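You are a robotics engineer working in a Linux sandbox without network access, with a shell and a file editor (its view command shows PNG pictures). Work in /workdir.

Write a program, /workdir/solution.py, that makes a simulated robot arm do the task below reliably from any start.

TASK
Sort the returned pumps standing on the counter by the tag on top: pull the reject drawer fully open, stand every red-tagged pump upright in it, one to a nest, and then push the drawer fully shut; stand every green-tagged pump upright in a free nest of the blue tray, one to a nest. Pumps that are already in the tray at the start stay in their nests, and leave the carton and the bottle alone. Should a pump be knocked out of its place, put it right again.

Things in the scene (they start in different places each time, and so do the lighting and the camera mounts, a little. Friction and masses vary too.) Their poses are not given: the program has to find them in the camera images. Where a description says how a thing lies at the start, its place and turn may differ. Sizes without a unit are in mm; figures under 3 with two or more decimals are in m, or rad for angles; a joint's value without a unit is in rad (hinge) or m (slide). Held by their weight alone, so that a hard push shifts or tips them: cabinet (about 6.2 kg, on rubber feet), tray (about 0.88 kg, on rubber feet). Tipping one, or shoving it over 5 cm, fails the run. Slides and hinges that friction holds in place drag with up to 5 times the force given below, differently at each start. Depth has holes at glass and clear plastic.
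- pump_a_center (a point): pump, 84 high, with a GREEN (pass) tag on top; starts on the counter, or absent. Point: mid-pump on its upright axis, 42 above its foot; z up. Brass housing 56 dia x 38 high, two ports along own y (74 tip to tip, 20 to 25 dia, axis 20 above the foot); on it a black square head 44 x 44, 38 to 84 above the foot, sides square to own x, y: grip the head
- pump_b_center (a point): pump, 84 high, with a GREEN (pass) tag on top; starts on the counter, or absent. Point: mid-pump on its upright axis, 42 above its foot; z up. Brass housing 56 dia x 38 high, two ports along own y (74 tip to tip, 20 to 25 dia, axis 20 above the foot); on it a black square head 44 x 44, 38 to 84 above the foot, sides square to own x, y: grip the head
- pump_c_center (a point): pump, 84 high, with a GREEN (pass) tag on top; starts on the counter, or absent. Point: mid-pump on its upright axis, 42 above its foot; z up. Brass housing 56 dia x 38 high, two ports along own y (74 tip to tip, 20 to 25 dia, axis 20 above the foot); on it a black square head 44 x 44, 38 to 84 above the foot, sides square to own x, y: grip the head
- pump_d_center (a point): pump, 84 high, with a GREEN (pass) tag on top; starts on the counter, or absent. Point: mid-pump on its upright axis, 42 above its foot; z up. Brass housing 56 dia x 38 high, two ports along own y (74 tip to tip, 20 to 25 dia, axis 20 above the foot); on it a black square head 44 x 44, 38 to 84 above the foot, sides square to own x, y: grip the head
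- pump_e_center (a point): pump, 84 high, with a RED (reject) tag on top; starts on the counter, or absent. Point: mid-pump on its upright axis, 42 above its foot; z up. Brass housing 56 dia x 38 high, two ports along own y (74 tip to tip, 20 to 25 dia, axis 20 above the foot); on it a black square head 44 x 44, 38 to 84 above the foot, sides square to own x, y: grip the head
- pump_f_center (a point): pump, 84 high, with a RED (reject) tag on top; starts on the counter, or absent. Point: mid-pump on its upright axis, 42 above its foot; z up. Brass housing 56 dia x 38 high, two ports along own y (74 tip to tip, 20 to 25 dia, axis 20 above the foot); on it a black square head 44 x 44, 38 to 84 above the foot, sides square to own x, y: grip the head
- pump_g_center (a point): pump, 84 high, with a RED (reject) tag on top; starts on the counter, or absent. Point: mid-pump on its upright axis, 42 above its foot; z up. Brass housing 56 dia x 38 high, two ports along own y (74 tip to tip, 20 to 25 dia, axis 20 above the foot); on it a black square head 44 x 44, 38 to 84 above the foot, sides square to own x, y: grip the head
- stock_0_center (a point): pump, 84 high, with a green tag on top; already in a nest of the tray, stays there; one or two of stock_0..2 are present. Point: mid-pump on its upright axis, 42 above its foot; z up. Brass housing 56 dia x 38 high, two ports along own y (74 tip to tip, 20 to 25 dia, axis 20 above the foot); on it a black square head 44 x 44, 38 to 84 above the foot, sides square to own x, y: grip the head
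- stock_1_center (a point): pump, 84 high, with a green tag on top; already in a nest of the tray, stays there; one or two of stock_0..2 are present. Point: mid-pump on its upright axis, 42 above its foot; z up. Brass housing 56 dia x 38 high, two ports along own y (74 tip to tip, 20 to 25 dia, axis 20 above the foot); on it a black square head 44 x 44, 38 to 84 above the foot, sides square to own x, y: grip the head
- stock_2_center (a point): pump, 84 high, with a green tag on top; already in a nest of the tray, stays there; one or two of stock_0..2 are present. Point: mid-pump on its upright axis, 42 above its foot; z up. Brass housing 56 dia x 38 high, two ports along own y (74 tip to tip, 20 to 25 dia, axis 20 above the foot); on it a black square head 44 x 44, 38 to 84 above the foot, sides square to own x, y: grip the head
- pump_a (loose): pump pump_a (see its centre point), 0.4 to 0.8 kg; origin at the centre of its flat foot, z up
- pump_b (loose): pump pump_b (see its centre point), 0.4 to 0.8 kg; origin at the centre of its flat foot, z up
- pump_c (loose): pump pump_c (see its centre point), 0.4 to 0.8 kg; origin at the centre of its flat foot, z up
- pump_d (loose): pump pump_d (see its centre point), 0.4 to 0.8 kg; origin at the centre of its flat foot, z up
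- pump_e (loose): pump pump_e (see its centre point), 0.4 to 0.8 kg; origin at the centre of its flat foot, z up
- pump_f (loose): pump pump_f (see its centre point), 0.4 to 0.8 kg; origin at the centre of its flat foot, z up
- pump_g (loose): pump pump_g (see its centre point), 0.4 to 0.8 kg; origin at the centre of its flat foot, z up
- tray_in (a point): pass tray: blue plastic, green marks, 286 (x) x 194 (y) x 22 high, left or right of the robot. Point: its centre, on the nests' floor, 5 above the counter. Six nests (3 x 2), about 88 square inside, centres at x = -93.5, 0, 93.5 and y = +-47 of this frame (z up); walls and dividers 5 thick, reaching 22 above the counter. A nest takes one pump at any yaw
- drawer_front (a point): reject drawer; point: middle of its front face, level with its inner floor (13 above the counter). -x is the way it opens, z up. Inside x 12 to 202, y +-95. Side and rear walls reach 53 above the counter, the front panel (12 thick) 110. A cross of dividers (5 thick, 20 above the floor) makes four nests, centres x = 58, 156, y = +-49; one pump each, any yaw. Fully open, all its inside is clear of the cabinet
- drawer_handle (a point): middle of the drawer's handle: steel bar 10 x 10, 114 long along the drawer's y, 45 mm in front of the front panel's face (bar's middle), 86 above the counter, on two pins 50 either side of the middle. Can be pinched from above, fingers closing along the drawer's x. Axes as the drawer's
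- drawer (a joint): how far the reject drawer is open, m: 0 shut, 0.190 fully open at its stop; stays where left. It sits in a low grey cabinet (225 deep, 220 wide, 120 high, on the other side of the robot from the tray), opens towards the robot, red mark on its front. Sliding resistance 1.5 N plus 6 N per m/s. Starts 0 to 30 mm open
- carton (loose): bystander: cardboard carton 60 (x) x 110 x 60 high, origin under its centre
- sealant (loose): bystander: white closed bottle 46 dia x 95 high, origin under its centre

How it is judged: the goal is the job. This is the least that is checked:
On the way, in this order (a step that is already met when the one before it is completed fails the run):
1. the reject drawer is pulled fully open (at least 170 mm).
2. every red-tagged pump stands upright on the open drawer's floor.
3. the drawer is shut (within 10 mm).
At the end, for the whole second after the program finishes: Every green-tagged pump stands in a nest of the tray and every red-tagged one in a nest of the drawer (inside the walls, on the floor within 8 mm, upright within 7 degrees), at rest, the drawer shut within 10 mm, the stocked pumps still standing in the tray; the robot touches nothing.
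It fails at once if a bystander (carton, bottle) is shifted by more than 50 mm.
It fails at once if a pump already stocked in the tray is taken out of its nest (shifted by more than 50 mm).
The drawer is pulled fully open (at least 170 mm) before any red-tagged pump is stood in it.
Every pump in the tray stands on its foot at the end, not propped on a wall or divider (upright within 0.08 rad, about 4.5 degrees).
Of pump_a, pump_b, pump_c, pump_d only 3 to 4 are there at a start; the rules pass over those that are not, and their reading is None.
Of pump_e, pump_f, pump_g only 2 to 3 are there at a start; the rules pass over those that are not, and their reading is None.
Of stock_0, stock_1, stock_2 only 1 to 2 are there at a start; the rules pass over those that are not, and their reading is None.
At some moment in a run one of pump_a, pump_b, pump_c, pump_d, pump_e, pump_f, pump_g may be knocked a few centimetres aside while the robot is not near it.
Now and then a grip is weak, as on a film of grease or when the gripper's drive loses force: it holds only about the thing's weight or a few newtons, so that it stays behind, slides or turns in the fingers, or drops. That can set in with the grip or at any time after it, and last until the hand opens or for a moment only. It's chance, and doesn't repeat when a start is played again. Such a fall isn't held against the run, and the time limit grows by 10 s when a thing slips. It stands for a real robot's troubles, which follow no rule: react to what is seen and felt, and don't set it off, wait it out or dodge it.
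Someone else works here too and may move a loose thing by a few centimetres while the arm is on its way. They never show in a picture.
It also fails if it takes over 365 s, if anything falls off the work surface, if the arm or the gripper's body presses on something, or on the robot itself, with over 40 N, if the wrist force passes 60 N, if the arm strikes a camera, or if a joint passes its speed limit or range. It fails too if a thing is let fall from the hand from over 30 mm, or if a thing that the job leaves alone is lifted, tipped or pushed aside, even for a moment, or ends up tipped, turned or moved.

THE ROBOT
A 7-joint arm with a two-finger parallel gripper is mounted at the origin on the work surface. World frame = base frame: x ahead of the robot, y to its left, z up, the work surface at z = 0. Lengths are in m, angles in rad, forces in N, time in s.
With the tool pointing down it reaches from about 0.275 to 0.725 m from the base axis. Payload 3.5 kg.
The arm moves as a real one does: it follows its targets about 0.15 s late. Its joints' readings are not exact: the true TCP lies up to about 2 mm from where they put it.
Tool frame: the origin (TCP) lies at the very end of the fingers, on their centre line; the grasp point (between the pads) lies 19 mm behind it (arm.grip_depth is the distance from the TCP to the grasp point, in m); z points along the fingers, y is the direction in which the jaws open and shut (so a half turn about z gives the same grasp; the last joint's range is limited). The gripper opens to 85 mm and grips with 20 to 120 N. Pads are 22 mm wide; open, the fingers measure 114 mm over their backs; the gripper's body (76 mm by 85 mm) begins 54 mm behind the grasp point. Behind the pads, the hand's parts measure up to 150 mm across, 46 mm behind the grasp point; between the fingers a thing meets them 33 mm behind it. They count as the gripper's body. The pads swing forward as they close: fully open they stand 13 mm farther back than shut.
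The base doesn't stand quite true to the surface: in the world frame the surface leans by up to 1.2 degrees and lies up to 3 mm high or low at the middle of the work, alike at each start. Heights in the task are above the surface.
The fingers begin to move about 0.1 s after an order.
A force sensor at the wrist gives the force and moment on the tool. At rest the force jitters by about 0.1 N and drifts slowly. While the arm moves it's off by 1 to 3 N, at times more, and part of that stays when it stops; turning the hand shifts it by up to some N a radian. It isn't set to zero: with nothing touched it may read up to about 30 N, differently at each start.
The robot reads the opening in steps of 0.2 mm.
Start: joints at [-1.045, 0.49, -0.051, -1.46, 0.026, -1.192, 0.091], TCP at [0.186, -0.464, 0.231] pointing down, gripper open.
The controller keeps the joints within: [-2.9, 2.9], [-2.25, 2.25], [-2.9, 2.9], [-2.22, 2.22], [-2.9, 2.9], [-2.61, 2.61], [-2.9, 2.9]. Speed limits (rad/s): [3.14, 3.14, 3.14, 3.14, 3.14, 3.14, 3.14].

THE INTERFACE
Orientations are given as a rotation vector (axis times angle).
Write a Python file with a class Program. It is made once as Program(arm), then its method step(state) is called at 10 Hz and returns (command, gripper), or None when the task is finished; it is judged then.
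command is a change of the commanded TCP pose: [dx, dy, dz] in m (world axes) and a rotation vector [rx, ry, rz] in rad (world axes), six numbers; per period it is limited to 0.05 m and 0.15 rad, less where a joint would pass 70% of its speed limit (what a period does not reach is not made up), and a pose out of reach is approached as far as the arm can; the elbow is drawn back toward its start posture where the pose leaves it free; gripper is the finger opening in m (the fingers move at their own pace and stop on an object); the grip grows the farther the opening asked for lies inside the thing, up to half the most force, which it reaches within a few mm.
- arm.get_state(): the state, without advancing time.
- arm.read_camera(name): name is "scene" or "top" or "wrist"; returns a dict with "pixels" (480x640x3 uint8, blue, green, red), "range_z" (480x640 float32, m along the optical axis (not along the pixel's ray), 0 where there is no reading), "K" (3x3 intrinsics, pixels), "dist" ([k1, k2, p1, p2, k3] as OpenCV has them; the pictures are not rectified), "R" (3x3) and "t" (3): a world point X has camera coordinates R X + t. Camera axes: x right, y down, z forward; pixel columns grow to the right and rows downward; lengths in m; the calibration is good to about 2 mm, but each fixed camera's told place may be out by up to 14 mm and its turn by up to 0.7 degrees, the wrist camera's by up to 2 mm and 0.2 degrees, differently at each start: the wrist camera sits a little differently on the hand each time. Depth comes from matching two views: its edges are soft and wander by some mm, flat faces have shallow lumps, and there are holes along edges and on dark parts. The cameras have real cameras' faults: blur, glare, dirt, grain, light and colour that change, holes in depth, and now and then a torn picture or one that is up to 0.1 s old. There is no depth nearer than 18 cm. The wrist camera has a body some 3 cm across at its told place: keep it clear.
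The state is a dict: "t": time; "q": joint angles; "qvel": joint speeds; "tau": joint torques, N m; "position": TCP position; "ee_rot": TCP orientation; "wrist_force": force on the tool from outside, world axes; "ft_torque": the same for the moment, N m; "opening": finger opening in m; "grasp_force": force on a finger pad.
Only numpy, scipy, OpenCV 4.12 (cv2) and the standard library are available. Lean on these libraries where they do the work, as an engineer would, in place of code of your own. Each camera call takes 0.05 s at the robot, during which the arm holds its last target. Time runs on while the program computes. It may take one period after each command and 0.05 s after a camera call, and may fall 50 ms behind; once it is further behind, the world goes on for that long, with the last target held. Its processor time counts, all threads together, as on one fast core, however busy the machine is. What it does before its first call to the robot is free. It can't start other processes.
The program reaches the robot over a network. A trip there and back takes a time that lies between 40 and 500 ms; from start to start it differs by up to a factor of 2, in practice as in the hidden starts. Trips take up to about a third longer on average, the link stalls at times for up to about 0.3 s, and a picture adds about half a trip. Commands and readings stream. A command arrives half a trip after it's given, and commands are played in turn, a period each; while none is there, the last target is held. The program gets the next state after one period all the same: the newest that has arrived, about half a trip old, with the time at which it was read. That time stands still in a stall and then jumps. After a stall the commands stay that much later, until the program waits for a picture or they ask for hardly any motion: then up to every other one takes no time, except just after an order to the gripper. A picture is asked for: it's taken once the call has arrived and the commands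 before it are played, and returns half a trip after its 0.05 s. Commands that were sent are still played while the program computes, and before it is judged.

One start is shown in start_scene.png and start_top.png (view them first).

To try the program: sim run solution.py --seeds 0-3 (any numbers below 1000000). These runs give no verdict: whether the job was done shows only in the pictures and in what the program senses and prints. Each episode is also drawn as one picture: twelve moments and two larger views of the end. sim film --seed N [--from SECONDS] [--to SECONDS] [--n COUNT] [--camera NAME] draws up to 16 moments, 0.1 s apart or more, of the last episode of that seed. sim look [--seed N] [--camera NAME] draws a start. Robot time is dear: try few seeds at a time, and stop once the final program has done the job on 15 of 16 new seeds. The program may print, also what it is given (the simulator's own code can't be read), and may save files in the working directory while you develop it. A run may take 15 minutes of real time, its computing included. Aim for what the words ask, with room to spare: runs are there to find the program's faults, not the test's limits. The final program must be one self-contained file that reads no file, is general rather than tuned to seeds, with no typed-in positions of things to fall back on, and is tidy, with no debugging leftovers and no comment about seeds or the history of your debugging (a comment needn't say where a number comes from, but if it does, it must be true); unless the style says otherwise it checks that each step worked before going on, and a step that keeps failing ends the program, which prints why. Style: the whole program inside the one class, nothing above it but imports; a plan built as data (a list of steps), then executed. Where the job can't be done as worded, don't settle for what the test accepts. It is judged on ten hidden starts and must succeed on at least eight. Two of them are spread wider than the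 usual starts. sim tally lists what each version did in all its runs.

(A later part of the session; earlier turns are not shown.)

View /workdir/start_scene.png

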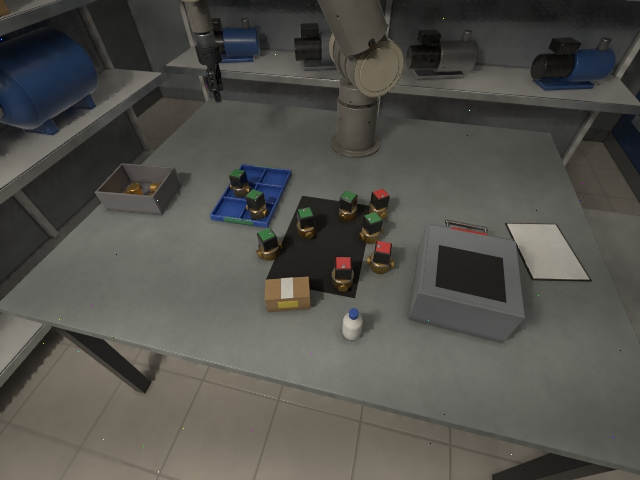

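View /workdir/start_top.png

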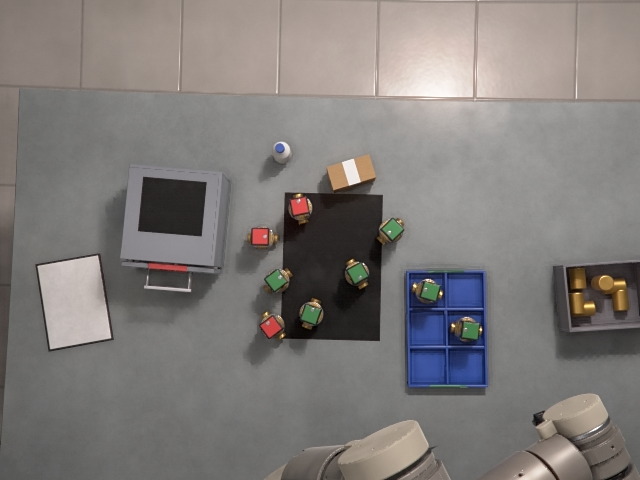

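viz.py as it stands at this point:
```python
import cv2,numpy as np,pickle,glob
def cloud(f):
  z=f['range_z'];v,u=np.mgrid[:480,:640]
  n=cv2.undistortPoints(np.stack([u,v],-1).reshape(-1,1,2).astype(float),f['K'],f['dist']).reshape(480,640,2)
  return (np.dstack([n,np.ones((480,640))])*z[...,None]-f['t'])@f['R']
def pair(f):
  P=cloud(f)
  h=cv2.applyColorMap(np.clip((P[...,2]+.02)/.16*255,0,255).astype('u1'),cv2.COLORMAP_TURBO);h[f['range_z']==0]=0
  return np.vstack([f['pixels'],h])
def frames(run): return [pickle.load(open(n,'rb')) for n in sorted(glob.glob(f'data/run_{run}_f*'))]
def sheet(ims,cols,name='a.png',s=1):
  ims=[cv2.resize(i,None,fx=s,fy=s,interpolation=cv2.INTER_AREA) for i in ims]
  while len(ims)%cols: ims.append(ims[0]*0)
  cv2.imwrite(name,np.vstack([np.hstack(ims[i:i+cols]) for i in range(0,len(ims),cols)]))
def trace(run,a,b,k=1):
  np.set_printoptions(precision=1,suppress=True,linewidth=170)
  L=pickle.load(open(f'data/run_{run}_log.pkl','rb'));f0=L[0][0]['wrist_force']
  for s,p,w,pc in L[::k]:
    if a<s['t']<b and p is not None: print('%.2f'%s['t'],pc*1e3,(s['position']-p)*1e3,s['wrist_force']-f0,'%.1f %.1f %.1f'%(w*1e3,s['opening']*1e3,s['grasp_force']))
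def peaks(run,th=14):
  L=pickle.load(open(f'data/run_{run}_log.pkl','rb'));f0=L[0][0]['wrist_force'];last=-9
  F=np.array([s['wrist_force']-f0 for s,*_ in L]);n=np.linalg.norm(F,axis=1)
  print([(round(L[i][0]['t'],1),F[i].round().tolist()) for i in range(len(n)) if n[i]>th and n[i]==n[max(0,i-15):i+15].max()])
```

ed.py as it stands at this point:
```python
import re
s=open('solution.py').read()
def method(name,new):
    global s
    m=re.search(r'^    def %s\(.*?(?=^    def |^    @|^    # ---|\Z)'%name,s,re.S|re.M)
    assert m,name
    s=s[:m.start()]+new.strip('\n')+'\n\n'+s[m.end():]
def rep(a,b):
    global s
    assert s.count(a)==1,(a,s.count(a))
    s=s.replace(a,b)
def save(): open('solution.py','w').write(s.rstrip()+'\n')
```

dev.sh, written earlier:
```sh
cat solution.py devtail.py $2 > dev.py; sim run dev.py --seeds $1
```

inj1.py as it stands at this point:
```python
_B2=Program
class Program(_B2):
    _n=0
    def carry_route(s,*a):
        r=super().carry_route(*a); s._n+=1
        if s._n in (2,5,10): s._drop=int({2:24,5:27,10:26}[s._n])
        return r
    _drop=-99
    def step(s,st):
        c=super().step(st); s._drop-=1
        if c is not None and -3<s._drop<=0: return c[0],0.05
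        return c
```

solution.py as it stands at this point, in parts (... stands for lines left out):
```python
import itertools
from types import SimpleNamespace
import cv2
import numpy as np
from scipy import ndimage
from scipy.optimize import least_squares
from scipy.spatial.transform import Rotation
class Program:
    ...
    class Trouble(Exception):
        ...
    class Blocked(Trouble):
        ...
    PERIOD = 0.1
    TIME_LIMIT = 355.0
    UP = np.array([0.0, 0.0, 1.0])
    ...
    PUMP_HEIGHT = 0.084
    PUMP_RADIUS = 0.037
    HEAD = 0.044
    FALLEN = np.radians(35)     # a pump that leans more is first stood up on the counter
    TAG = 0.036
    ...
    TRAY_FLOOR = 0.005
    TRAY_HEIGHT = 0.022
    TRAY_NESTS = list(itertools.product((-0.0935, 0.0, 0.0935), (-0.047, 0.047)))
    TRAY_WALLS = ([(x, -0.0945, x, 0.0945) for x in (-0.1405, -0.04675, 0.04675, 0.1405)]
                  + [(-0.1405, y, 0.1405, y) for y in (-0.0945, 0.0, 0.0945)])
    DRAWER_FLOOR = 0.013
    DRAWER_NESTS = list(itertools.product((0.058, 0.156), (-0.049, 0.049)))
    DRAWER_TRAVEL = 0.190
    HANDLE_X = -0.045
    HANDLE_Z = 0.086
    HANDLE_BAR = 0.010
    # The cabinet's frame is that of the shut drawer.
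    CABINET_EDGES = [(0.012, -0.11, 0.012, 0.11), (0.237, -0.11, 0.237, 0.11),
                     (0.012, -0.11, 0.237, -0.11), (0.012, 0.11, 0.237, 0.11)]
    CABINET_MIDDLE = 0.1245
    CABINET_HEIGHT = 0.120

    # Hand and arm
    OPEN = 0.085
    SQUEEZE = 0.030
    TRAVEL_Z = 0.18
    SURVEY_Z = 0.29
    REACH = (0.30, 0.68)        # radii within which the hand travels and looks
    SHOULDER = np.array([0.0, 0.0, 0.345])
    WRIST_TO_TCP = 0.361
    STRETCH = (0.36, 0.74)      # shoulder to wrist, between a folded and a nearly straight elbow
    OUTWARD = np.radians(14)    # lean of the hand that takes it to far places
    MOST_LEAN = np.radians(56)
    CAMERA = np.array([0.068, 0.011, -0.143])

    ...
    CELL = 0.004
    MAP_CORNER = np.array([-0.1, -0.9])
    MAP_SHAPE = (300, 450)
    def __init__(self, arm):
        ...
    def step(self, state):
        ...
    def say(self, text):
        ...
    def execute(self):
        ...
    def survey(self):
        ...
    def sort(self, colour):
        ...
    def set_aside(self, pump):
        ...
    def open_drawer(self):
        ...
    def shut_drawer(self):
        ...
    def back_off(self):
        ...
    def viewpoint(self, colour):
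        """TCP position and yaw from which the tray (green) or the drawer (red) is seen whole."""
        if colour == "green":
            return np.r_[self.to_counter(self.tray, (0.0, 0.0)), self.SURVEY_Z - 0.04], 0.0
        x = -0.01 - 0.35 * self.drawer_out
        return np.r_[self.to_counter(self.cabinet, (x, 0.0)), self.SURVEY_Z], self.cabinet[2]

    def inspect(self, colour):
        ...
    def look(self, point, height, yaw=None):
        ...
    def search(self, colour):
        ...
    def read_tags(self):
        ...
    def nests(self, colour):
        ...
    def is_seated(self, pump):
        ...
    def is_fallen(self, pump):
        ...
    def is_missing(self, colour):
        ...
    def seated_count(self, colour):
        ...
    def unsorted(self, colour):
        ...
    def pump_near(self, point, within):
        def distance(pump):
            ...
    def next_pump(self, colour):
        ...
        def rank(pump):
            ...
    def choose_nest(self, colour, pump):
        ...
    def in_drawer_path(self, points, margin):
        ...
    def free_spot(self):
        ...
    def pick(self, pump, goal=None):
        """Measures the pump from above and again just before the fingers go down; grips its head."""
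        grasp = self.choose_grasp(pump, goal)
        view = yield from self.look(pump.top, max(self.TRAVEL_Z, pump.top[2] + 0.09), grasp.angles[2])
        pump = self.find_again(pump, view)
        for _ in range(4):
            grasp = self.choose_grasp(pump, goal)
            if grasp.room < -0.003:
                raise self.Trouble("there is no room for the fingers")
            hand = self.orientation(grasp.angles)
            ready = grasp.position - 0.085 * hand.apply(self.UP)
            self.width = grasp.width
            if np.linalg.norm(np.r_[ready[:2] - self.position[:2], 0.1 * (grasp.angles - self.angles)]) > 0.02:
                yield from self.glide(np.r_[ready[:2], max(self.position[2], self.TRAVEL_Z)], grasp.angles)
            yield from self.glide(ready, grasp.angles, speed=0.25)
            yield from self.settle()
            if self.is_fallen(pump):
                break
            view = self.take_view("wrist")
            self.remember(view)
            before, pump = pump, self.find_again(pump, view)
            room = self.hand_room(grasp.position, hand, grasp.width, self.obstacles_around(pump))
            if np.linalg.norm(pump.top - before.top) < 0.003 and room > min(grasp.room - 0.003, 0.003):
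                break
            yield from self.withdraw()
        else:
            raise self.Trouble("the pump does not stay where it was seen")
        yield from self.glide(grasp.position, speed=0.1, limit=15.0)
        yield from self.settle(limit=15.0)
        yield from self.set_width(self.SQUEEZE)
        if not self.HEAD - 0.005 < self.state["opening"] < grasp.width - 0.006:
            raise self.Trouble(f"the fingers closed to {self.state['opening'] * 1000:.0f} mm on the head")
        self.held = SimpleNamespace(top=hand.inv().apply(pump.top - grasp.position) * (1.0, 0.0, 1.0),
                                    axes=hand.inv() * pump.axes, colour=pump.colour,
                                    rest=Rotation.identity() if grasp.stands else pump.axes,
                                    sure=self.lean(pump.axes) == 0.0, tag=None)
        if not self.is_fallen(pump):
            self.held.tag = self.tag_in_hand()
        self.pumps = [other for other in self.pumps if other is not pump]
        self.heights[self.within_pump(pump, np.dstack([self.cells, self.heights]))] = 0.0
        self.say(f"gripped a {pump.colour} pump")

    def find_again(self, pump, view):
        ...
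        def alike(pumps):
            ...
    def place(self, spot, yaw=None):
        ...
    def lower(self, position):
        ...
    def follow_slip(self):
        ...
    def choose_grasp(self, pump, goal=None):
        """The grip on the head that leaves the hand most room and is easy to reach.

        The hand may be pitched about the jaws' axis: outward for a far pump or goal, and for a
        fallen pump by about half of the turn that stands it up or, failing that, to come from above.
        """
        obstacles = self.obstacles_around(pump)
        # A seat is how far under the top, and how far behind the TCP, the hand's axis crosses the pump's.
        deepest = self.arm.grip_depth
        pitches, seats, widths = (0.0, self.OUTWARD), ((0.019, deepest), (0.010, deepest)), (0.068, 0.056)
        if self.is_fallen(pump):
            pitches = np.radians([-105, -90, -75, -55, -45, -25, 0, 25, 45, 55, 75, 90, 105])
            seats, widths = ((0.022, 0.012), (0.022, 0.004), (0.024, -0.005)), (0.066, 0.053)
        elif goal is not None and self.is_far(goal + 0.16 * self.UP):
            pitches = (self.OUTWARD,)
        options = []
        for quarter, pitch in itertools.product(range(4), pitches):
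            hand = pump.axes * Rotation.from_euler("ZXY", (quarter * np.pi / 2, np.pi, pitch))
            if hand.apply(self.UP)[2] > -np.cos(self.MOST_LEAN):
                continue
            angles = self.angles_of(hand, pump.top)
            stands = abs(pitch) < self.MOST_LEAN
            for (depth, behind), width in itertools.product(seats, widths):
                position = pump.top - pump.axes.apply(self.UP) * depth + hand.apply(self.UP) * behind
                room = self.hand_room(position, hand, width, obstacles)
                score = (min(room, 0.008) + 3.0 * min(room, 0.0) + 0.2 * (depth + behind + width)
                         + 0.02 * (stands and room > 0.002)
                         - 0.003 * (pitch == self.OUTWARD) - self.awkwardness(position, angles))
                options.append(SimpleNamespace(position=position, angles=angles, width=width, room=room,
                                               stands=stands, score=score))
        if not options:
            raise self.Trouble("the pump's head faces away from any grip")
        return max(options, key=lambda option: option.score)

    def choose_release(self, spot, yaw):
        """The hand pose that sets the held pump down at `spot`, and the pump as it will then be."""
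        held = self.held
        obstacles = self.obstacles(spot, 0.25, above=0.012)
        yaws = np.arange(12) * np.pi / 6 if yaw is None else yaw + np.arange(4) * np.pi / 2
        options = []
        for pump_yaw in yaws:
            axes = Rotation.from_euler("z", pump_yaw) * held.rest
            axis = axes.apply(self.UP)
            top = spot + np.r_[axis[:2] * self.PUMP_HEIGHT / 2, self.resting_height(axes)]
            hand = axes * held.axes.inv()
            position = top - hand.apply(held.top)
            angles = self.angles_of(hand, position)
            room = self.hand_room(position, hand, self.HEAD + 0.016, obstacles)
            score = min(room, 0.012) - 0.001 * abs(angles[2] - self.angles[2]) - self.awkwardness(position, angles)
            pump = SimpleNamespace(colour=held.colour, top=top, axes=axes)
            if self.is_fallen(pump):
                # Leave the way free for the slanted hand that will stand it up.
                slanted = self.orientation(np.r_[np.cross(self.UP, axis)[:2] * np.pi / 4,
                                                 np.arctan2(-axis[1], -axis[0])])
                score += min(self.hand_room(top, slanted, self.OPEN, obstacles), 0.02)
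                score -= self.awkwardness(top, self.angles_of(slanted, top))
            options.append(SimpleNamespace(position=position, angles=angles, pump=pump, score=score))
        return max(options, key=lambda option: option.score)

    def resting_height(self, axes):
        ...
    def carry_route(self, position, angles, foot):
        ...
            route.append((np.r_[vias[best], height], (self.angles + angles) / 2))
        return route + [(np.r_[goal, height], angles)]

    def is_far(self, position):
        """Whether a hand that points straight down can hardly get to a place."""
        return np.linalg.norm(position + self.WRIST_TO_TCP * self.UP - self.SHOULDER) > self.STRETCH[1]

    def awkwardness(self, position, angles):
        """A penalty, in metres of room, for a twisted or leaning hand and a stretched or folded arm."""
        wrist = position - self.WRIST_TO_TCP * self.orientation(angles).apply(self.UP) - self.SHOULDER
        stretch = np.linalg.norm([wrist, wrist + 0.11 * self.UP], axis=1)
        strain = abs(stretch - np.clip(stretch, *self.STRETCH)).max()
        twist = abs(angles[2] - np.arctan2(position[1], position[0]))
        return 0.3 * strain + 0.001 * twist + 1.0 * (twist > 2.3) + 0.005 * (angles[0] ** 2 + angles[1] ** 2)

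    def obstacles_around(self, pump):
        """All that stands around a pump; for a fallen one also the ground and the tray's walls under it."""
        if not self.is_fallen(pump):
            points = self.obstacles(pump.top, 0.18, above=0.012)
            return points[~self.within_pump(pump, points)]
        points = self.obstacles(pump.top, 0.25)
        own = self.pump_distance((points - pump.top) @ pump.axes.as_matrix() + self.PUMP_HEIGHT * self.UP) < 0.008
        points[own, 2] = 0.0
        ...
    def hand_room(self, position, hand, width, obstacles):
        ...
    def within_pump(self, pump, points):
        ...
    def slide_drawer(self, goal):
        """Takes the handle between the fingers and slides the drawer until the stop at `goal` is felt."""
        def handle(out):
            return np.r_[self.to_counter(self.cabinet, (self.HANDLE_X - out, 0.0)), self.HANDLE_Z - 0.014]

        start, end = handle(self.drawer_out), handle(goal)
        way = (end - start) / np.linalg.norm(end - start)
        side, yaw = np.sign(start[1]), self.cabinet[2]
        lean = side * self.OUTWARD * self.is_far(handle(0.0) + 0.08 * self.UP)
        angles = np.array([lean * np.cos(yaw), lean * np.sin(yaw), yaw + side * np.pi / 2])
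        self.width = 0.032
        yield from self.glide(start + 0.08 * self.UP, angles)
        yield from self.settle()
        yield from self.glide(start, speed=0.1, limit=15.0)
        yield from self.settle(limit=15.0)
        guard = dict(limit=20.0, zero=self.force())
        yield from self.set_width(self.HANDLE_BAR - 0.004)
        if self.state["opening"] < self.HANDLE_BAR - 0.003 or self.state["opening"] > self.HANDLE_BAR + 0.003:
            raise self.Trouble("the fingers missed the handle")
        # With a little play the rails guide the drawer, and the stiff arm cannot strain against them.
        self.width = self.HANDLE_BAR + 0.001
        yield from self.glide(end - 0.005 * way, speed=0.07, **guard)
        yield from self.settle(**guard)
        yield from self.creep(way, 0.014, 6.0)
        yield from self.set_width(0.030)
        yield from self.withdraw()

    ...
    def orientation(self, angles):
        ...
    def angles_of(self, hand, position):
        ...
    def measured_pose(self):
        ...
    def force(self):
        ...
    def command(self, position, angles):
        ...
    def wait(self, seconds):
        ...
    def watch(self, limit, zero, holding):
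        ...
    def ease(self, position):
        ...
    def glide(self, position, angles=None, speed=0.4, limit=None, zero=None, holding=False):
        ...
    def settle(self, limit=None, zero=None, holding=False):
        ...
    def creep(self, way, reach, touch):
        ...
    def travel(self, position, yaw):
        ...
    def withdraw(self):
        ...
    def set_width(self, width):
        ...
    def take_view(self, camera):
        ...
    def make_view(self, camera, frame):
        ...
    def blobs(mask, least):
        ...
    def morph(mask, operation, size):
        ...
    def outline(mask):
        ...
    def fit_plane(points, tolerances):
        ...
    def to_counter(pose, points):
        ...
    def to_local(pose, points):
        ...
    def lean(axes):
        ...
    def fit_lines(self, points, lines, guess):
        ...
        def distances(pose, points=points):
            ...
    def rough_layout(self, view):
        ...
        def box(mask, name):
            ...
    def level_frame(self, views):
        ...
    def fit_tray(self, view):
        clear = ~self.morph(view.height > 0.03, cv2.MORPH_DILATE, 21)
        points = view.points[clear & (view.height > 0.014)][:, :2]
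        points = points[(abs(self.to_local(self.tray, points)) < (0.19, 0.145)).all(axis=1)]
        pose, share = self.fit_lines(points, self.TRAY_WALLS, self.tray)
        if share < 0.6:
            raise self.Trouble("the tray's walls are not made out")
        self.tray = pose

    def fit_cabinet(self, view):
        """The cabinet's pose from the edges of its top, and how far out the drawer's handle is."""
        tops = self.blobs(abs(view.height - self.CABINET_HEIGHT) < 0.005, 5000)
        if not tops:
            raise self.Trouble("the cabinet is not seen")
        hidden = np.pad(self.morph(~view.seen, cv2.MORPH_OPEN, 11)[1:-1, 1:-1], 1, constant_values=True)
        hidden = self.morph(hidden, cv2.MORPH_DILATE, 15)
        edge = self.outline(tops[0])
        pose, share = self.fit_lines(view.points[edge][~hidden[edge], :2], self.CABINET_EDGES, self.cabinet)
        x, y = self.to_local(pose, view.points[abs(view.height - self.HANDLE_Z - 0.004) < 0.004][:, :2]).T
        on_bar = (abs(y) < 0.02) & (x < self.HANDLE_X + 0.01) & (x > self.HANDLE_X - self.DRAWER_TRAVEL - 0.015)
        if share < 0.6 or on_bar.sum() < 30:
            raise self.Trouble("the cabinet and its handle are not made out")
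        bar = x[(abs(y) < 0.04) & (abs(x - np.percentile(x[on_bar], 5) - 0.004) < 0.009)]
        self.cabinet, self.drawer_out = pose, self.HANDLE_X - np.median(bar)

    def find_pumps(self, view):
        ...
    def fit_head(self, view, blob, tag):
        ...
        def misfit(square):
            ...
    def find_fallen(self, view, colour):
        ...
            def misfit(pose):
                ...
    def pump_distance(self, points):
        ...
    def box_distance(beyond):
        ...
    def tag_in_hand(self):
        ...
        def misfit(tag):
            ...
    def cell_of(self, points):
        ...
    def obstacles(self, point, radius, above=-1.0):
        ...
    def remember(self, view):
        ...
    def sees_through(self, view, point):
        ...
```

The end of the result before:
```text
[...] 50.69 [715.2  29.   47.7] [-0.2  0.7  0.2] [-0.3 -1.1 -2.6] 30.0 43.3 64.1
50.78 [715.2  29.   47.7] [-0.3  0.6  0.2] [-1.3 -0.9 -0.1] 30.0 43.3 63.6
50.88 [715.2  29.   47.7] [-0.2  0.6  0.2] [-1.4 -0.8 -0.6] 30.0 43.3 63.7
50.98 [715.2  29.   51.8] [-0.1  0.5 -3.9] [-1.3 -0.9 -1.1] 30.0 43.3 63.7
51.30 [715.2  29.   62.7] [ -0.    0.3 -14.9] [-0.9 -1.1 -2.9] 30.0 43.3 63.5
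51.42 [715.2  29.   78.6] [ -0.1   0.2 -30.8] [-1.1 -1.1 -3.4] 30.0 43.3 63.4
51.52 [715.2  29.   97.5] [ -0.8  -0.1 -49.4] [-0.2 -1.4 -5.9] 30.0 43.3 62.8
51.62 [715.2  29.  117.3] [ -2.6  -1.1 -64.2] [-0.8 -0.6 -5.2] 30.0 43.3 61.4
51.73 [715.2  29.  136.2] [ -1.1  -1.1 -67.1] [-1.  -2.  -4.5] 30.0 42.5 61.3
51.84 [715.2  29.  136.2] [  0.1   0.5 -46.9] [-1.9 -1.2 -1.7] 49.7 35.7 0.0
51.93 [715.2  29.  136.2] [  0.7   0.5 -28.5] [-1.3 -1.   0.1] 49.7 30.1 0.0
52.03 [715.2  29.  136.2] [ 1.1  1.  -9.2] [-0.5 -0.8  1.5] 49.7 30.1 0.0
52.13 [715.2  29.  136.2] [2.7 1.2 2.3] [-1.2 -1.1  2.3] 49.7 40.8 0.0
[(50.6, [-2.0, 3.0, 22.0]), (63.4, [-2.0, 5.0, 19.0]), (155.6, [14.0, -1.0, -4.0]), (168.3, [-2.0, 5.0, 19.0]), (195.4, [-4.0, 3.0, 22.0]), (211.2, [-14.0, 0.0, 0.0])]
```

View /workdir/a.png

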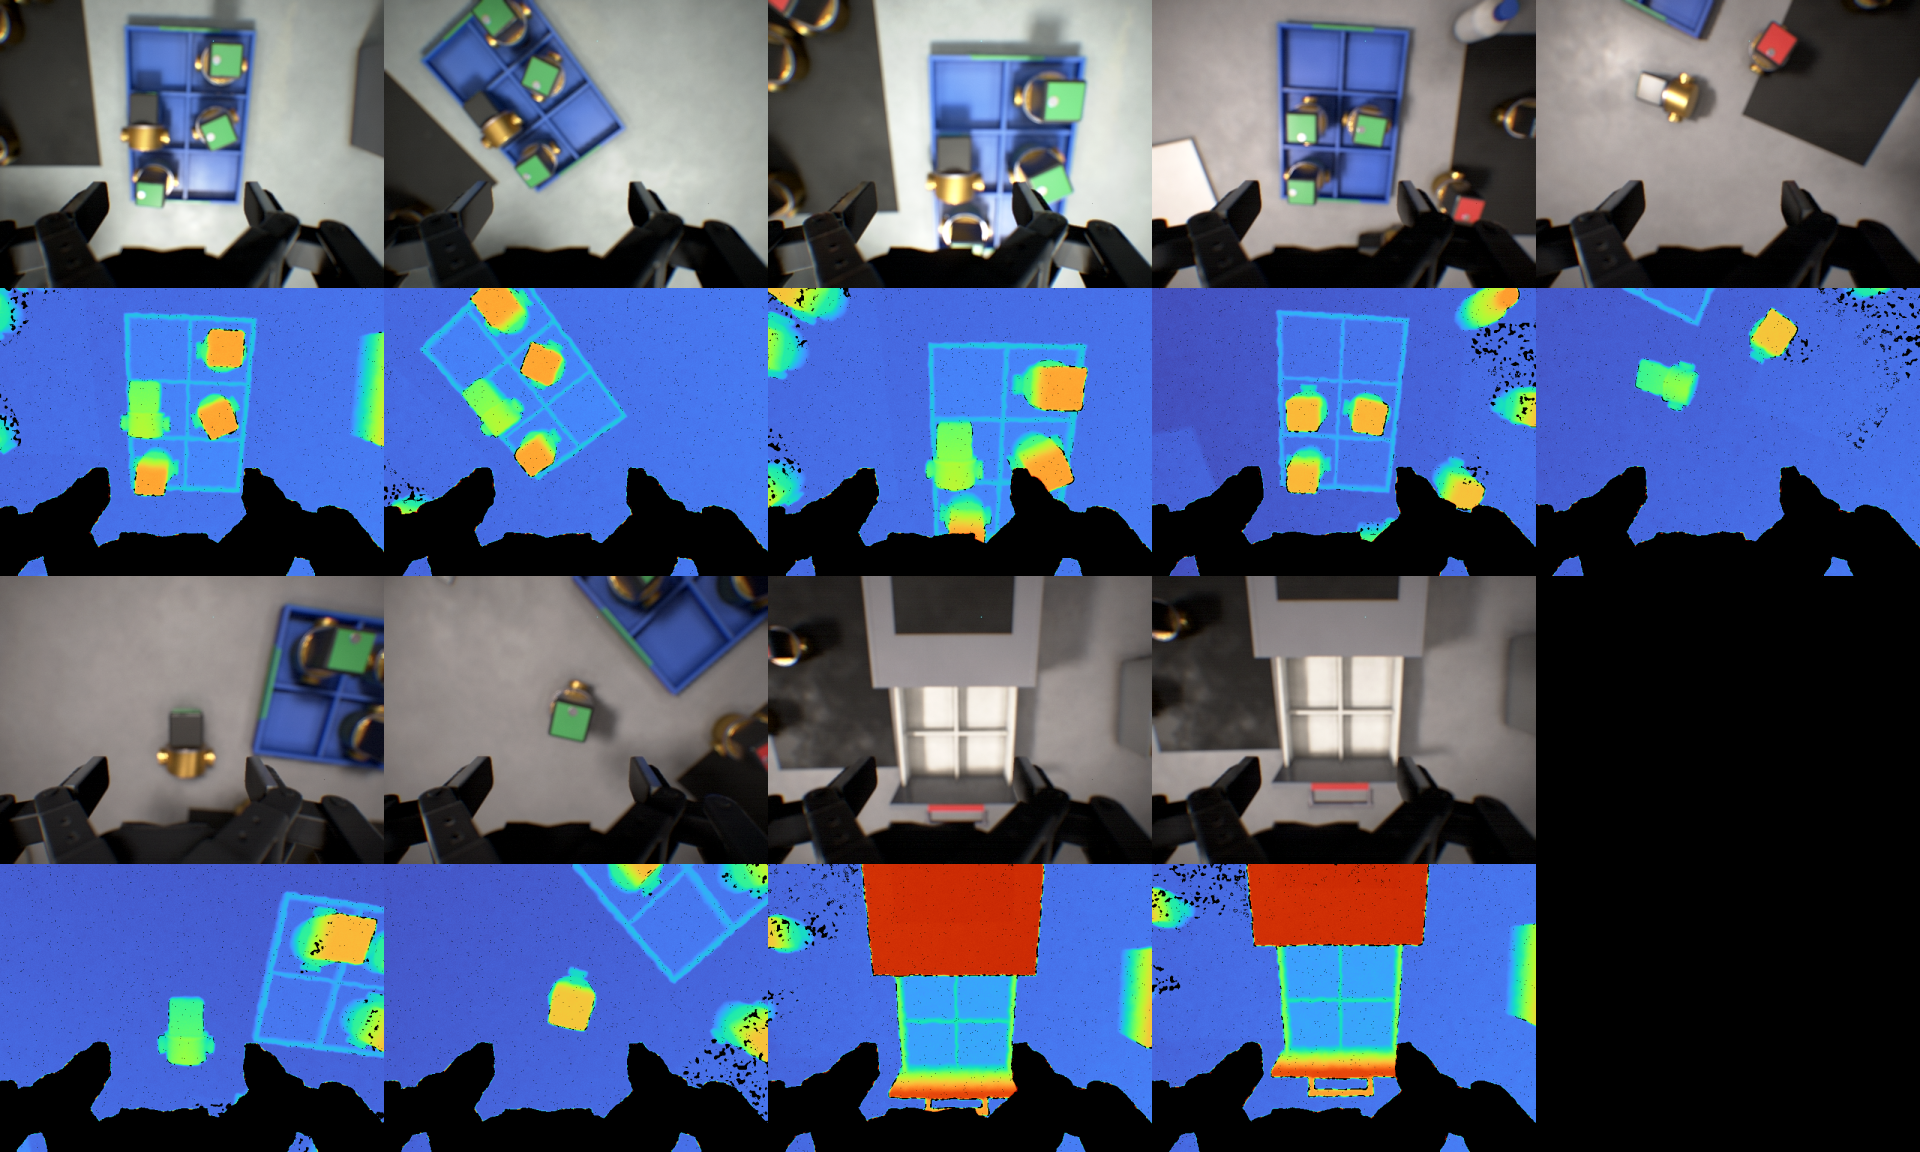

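```bash
cd /workdir; python3 -c "
from viz import *
trace(85853,193.5,196.2)"; python3 - <<'E'
from ed import *
method('awkwardness','''
    def awkwardness(self, position, angles):
        """A penalty, in metres of room, for a twisted or leaning hand and a stretched or folded arm."""
        fingers = self.orientation(angles).apply(self.UP)
        above = np.r_[(position - self.STANDOFF * fingers)[:2], self.TRAVEL_Z]
        stretch = np.linalg.norm([position, above] - self.WRIST_TO_TCP * fingers - self.SHOULDER, axis=1)
        strain = abs(stretch - np.clip(stretch, *self.STRETCH)).max()
        twist = abs(angles[2] - np.arctan2(position[1], position[0]))
        return (0.3 * strain + 10.0 * max(strain - 0.012, 0.0) + 0.001 * twist + 1.0 * (twist > 2.3)
                + 0.005 * (angles[0] ** 2 + angles[1] ** 2))
''')
rep("grasp.position - 0.085 * hand","grasp.position - self.STANDOFF * hand")
rep('''    SURVEY_Z = 0.29
''','''    SURVEY_Z = 0.29
    STANDOFF = 0.085            # before a grip: the nearest that the pump's top still has depth
''')
rep("x = -0.01 - 0.35 * self.drawer_out","x = -0.01 - 0.45 * self.drawer_out")
rep('''        yield from self.creep(way, 0.014, 6.0)
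''','''        yield from self.creep(way, 0.014, 6.0)
        self.drawer_out = goal
''')
rep('''        x, y = self.to_local(pose, view.points[abs(view.height - self.HANDLE_Z - 0.004) < 0.004][:, :2]).T
        on_bar = (abs(y) < 0.02) & (x < self.HANDLE_X + 0.01) & (x > self.HANDLE_X - self.DRAWER_TRAVEL - 0.015)
        if share < 0.6 or on_bar.sum() < 30:
            raise self.Trouble("the cabinet and its handle are not made out")
        bar = x[(abs(y) < 0.04) & (abs(x - np.percentile(x[on_bar], 5) - 0.004) < 0.009)]
        self.cabinet, self.drawer_out = pose, self.HANDLE_X - np.median(bar)
''','''        if share < 0.6:
            raise self.Trouble("the cabinet's edges are not made out")
        self.cabinet = pose

        def middle_of(name, height, low, high):
            x, y = self.to_local(pose, view.points[abs(view.height - height) < 0.004][:, :2]).T
            x = x[(abs(y) < 0.04) & (x > low) & (x < high)]
            if len(x) < 60:
                raise self.Trouble(f"the drawer's {name} is not seen")
            return np.median(x)

        panel = middle_of("front", self.PANEL_HEIGHT, -self.DRAWER_TRAVEL - 0.01, 0.011)
        self.drawer_out = self.PANEL_X - panel
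        bar = self.HANDLE_X - self.drawer_out
        self.drawer_out = self.HANDLE_X - middle_of("handle", self.HANDLE_Z + 0.004, bar - 0.012, bar + 0.012)
''')
rep('''    HANDLE_X = -0.045
''','''    PANEL_X = 0.006
    PANEL_HEIGHT = 0.110
    HANDLE_X = -0.045
''')
save()
E
cat > off5.py <<'E'
from viz import *
import solution,sys
from types import SimpleNamespace as NS
for run in sys.argv[1:]:
  p=solution.Program(NS(grip_depth=.0187));F=frames(run)
  for d in F[1:]:
    if d['held'] or d['cabinet'] is None or np.linalg.norm(d['position'][:2]-d['cabinet'][:2])>.13 or d['position'][2]<.28: continue
    p.level,p.origin,p.cabinet=F[-1]['level'],F[-1]['origin'],d['cabinet']
    try: p.fit_cabinet(p.make_view('wrist',d['f'])); print(d['t'],round(p.drawer_out*1e3,1),end=' | ')
    except p.Trouble as e: print(d['t'],e,end=' | ')
  print()
E
python3 off5.py 85853 55667 248568; rm data/run_558037*; sed -i 's/in (2,5,10): s._drop=int({2:24,5:27,10:26}/in (2,8): s._drop=int({2:24,8:28}/' inj1.py; sh dev.sh 4,6 inj1.py
```

```text
193.53 [ 403.2 -199.    62.2] [0.  0.4 6.1] [-1.3 -1.6 -5.4] 30.0 43.3 63.1
193.62 [ 403.2 -199.    62.2] [0.  0.4 4.1] [-0.8 -1.1 -5.2] 30.0 43.3 63.1
193.72 [ 403.2 -199.    62.2] [-0.   0.4  2.5] [-0.8 -1.  -5.8] 30.0 43.3 63.1
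193.82 [ 403.2 -199.    62.2] [-0.   0.4  1.4] [-0.9 -1.3 -5.5] 30.0 43.3 63.1
193.93 [ 403.2 -199.    62.2] [0.  0.5 0.7] [-0.9 -0.9 -5.2] 30.0 43.3 63.1
194.03 [ 403.2 -199.    61.8] [0.1 0.6 0.8] [-0.8 -1.  -5.6] 30.0 43.3 63.1
194.12 [ 403.2 -199.    61.4] [0.  0.8 1.1] [-0.6 -1.1 -5.4] 30.0 43.3 63.1
194.22 [ 403.2 -199.    61. ] [-0.   0.9  1.4] [-0.4 -1.  -5.3] 30.0 43.3 63.1
194.32 [ 403.2 -199.    60.6] [-0.3  0.5  1.7] [-0.7 -1.1 -5.2] 30.0 43.3 63.1
194.35 [ 403.2 -199.    60.2] [-0.3  0.3  2.1] [-0.6 -1.  -4.8] 30.0 43.3 63.1
194.35 [ 403.2 -199.    59.8] [-0.3  0.3  2.5] [-0.6 -1.  -4.8] 30.0 43.3 63.1
194.62 [ 403.2 -199.    59.4] [-0.3  0.5  2. ] [-0.9 -1.  -5.2] 30.0 43.3 63.1
194.71 [ 403.2 -199.    59. ] [-0.2  0.5  2.4] [-0.9 -1.2 -5.2] 30.0 43.3 63.1
194.81 [ 403.2 -199.    58.6] [-0.1  0.5  2.8] [-1.  -1.  -5.3] 30.0 43.3 63.1
194.92 [ 403.2 -199.    58.2] [-0.1  0.5  2.7] [-0.6 -0.9 -5.5] 30.0 43.3 63.1
195.03 [ 403.2 -199.    59.8] [-0.1  0.4  1. ] [-1.3  0.1  1.6] 30.0 43.3 63.9
195.12 [ 403.2 -199.    59.8] [-0.   0.3  0.8] [-2.4  0.7  7.3] 59.3 43.3 64.5
195.21 [ 403.2 -199.    59.8] [0.1 0.2 0.7] [-2.8  2.  12.2] 59.3 43.3 65.1
195.31 [ 403.2 -199.    59.8] [0.2 0.1 0.7] [-3.5  2.6 17.4] 59.3 43.3 65.7
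195.40 [ 403.2 -199.    59.8] [ 0.2 -0.   0.6] [-4.   3.2 22.5] 59.3 43.3 66.4
195.53 [ 403.2 -199.    59.8] [ 0.3 -0.   0.6] [-3.4  3.4 21.7] 59.3 43.3 66.3
195.59 [ 403.2 -199.    59.8] [0.1 0.  0. ] [-1.1 -0.3 -0.1] 59.3 48.0 0.0
195.72 [ 403.2 -199.    63.9] [ 0.3 -0.  -3.9] [-0.1 -1.7 -0.1] 59.3 59.3 0.0
195.79 [ 403.2 -199.    74.9] [ -0.3   0.1 -15.3] [-0.8 -1.3 -0.4] 59.3 59.3 0.0
195.93 [ 403.2 -199.    90.9] [ -0.6   0.1 -31.2] [-0.9 -1.3 -0.2] 59.3 59.3 0.0
196.02 [ 403.2 -199.   109.9] [ -0.3  -0.1 -49.9] [-0.2 -1.4  0.2] 59.3 59.3 0.0
196.12 [ 403.2 -199.   129.9] [ -0.2  -0.1 -69.8] [-0.8 -1.2 -0.1] 59.3 59.3 0.0
4.5 20.7 | 143.3417 20.5 | 159.2583 the drawer's handle is not seen | 160.8833 189.2 | 162.3333 189.6 | 179.7167 189.6 | 198.3083 189.7 | 215.1583 -0.0 | 
4.7333 8.5 | 74.4833 8.1 | 94.0083 187.3 | 95.6667 187.9 | 111.9917 188.5 | 129.2583 188.7 | 147.1583 0.6 | 
9.3333 28.0 | 72.7167 28.2 | 88.1333 189.3 | 89.7917 189.1 | 105.7333 189.1 | 123.6333 189.0 | 141.8833 -0.1 | 
seed 4: ran (248.38 s, 2.21 s of it while the program computed)
  peaks (forces smoothed over 0.04 s; joint_speed as a share of its limit): {'wrist_N': 19.1, 'joint_speed': 0.51}
  printed:
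    data/run_558037
    [  8.9 s] tray [ 448.9 -281.    -2.2] (2.5 2.3 1.6|0.0) (2.7 2.8 1.1|0.0)
    [  8.9 s] cab [628.  372.3  -2.8] out 28.2
    [ 11.3 s] pumps: {'green': 6, 'red': 3}, of which 2 in the tray
    [ 11.3 s] done: survey the counter
    [ 13.8 s] tray [ 448.8 -281.1   -2. ] 
    [ 19.9 s] gripped a green pump
    [ 29.5 s] tray [ 448.7 -281.1   -2.2] (0.1 0.5 0.9|0.0)
    [ 36.1 s] gripped a green pump
    [ 37.2 s] trouble (stand the green pumps in the tray): the pump slipped out of the fingers
    [ 39.9 s] tray [ 448.8 -281.    -2.1] (0.1 0.3 1.0|0.0)
    [ 46.3 s] gripped a green pump
    [ 50.3 s] the pump slid 92 mm and turned -49 degrees in the fingers
    [ 66.9 s] tray [ 448.5 -281.4   -2.2] (0.5 0.6 0.9|0.0) (0.4 0.4 0.0|0.0)
    [ 73.4 s] gripped a green pump
    [ 83.6 s] tray [ 448.6 -280.9   -2.2] (0.5 0.2 1.0|0.0) (-1.1 -0.8 1.0|0.0) (0.3 -0.2 0.0|0.0)
    [ 90.1 s] gripped a green pump
    [102.4 s] tray [ 448.7 -280.8   -2.1] (0.2 0.1 0.8|0.0) (-1.2 -0.9 1.0|0.0) (-0.5 -0.2 1.1|0.0) (0.2 -0.1 0.0|0.0)
    [102.4 s] done: stand the green pumps in the tray
    [106.1 s] cab [627.9 372.1  -2.7] out 28.3
    [122.4 s] cab [627.3 372.3  -2.7] out 188.3
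    [122.4 s] done: open the drawer
    [123.0 s] cab [627.6 372.7  -2.9] out 188.7
    [130.9 s] gripped a red pump
    [143.5 s] cab [627.5 372.2  -2.7] out 188.7
    [150.1 s] gripped a red pump
    [163.3 s] cab [627.4 372.3  -2.8] out 189.0
    [170.7 s] gripped a red pump
    [174.4 s] trouble (stand the red pumps in the drawer): the pump slipped out of the fingers
    [176.2 s] cab [627.6 371.9  -2.7] out 188.4
    [187.3 s] gripped a red pump
    [205.0 s] cab [627.3 372.2  -2.8] out 188.5
    [211.2 s] gripped a red pump
    [221.8 s] cab [627.3 372.3  -2.7] out 188.3
    [221.8 s] done: stand the red pumps in the drawer
    [221.8 s] red (0.5 0.6 1.2|0.0) (0.5 0.1 1.0|0.0) (0.4 0.3 1.0|0.0)
    [243.3 s] cab [626.2 372.4  -2.8] out -1.5
    [243.3 s] done: shut the drawer
    [246.6 s] tray [ 448.6 -281.    -2.2] (0.2 0.2 0.9|0.0) (-1.3 -0.6 1.0|0.0) (-0.7 -0.1 1.1|0.0) (0.3 -0.1 0.0|0.0)
    [246.6 s] done: check the tray again
    [246.6 s] all pumps are sorted and the drawer is shut
seed 6: ran (329.32 s, 3.98 s of it while the program computed)
  peaks (forces smoothed over 0.04 s; joint_speed as a share of its limit): {'wrist_N': 18.26, 'joint_speed': 0.48}; upsets: ['pump_a knocked at 21.8 s']
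  printed:
    data/run_215354
    [  9.1 s] tray [ 463.1 -327.1   -1.2] (-0.5 -1.6 1.3|0.0) (-3.6 2.6 0.9|0.0)
    [  9.1 s] cab [541.8 284.5  -0.9] out 17.7
    [ 13.9 s] pumps: {'green': 6, 'red': 3}, of which 2 in the tray
    [ 13.9 s] done: survey the counter
    [ 16.9 s] tray [ 463.1 -327.2   -1.2] 
    [ 23.2 s] gripped a green pump
    [ 34.5 s] tray [ 462.9 -327.3   -1.1] (0.2 0.8 0.9|0.0)
    [ 41.6 s] gripped a green pump
    [ 44.8 s] trouble (stand the green pumps in the tray): the pump slipped out of the fingers
    [ 48.3 s] tray [ 462.5 -327.5   -1.1] (0.4 1.1 0.9|0.0)
    [ 57.4 s] gripped a green pump
    [ 58.0 s] trouble (stand the green pumps in the tray): the pump slipped out of the fingers
    [ 61.2 s] tray [ 462.6 -327.3   -1. ] (-0.0 0.3 1.0|0.0)
    [ 69.8 s] gripped a green pump
    [ 92.4 s] gripped a green pump
    [112.9 s] tray [ 462.5 -327.6   -1. ] (-0.2 0.7 0.9|0.0)
    [119.0 s] gripped a green pump
    [130.9 s] tray [ 462.3 -327.3   -1.2] (0.6 0.5 0.9|0.0) (0.2 -1.9 1.0|0.0)
    [137.5 s] gripped a green pump
    [150.9 s] tray [ 462.3 -327.4   -1. ] (0.3 -1.1 0.9|0.0) (0.2 0.7 0.9|0.0) (-0.2 -1.3 1.1|0.0)
    [158.1 s] gripped a green pump
    [161.7 s] trouble (stand the green pumps in the tray): the pump slipped out of the fingers
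    [164.2 s] tray [ 462.5 -327.3   -1. ] (0.1 -1.1 1.1|0.0) (-0.0 0.4 1.0|0.0) (0.1 -1.6 1.2|0.0)
    [173.0 s] gripped a green pump
    [195.2 s] gripped a green pump
    [214.6 s] tray [ 462.6 -327.8   -1.1] (-0.2 -0.5 1.1|0.0) (0.4 0.7 1.0|0.0) (-0.6 -1.1 1.0|0.0)
    [221.6 s] gripped a green pump
    [233.3 s] tray [ 462.4 -326.9   -1.1] (0.0 -1.6 1.0|0.0) (-0.0 0.2 0.9|0.0) (0.6 -2.0 1.0|0.0) (-0.7 -2.5 1.2|0.0)
    [233.3 s] done: stand the green pumps in the tray
    [236.3 s] cab [541.9 284.1  -0.6] out 17.7
    [252.4 s] cab [541.3 284.5  -0.8] out 188.6
    [252.4 s] done: open the drawer
    [253.1 s] cab [541.2 284.6  -0.8] out 188.5
    [259.7 s] gripped a red pump
    [271.1 s] cab [541.1 284.6  -0.8] out 188.5
    [277.6 s] gripped a red pump
    [288.9 s] cab [540.9 285.   -0.8] out 188.5
    [295.8 s] gripped a red pump
    [307.2 s] cab [541.1 284.6  -0.9] out 188.8
    [307.2 s] done: stand the red pumps in the drawer
    [307.2 s] red (0.3 0.9 0.7|0.0) (1.1 -0.9 0.4|0.0) (0.9 0.4 0.6|0.0)
    [323.8 s] cab [540.1 285.   -1.1] out -1.3
    [323.8 s] done: shut the drawer
    [327.6 s] tray [ 462.4 -327.1   -1. ] (-0.0 -1.1 1.0|0.0) (-0.1 0.3 0.9|0.0) (0.8 -1.9 1.1|0.0) (-0.3 -1.9 1.1|0.0)
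    [327.6 s] done: check the tray again
    [327.6 s] all pumps are sorted and the drawer is shut
seed 4 drawn, picture: /workdir/pics/film_12_4.png
seed 6 drawn, picture: /workdir/pics/film_12_6.png
2 run
```

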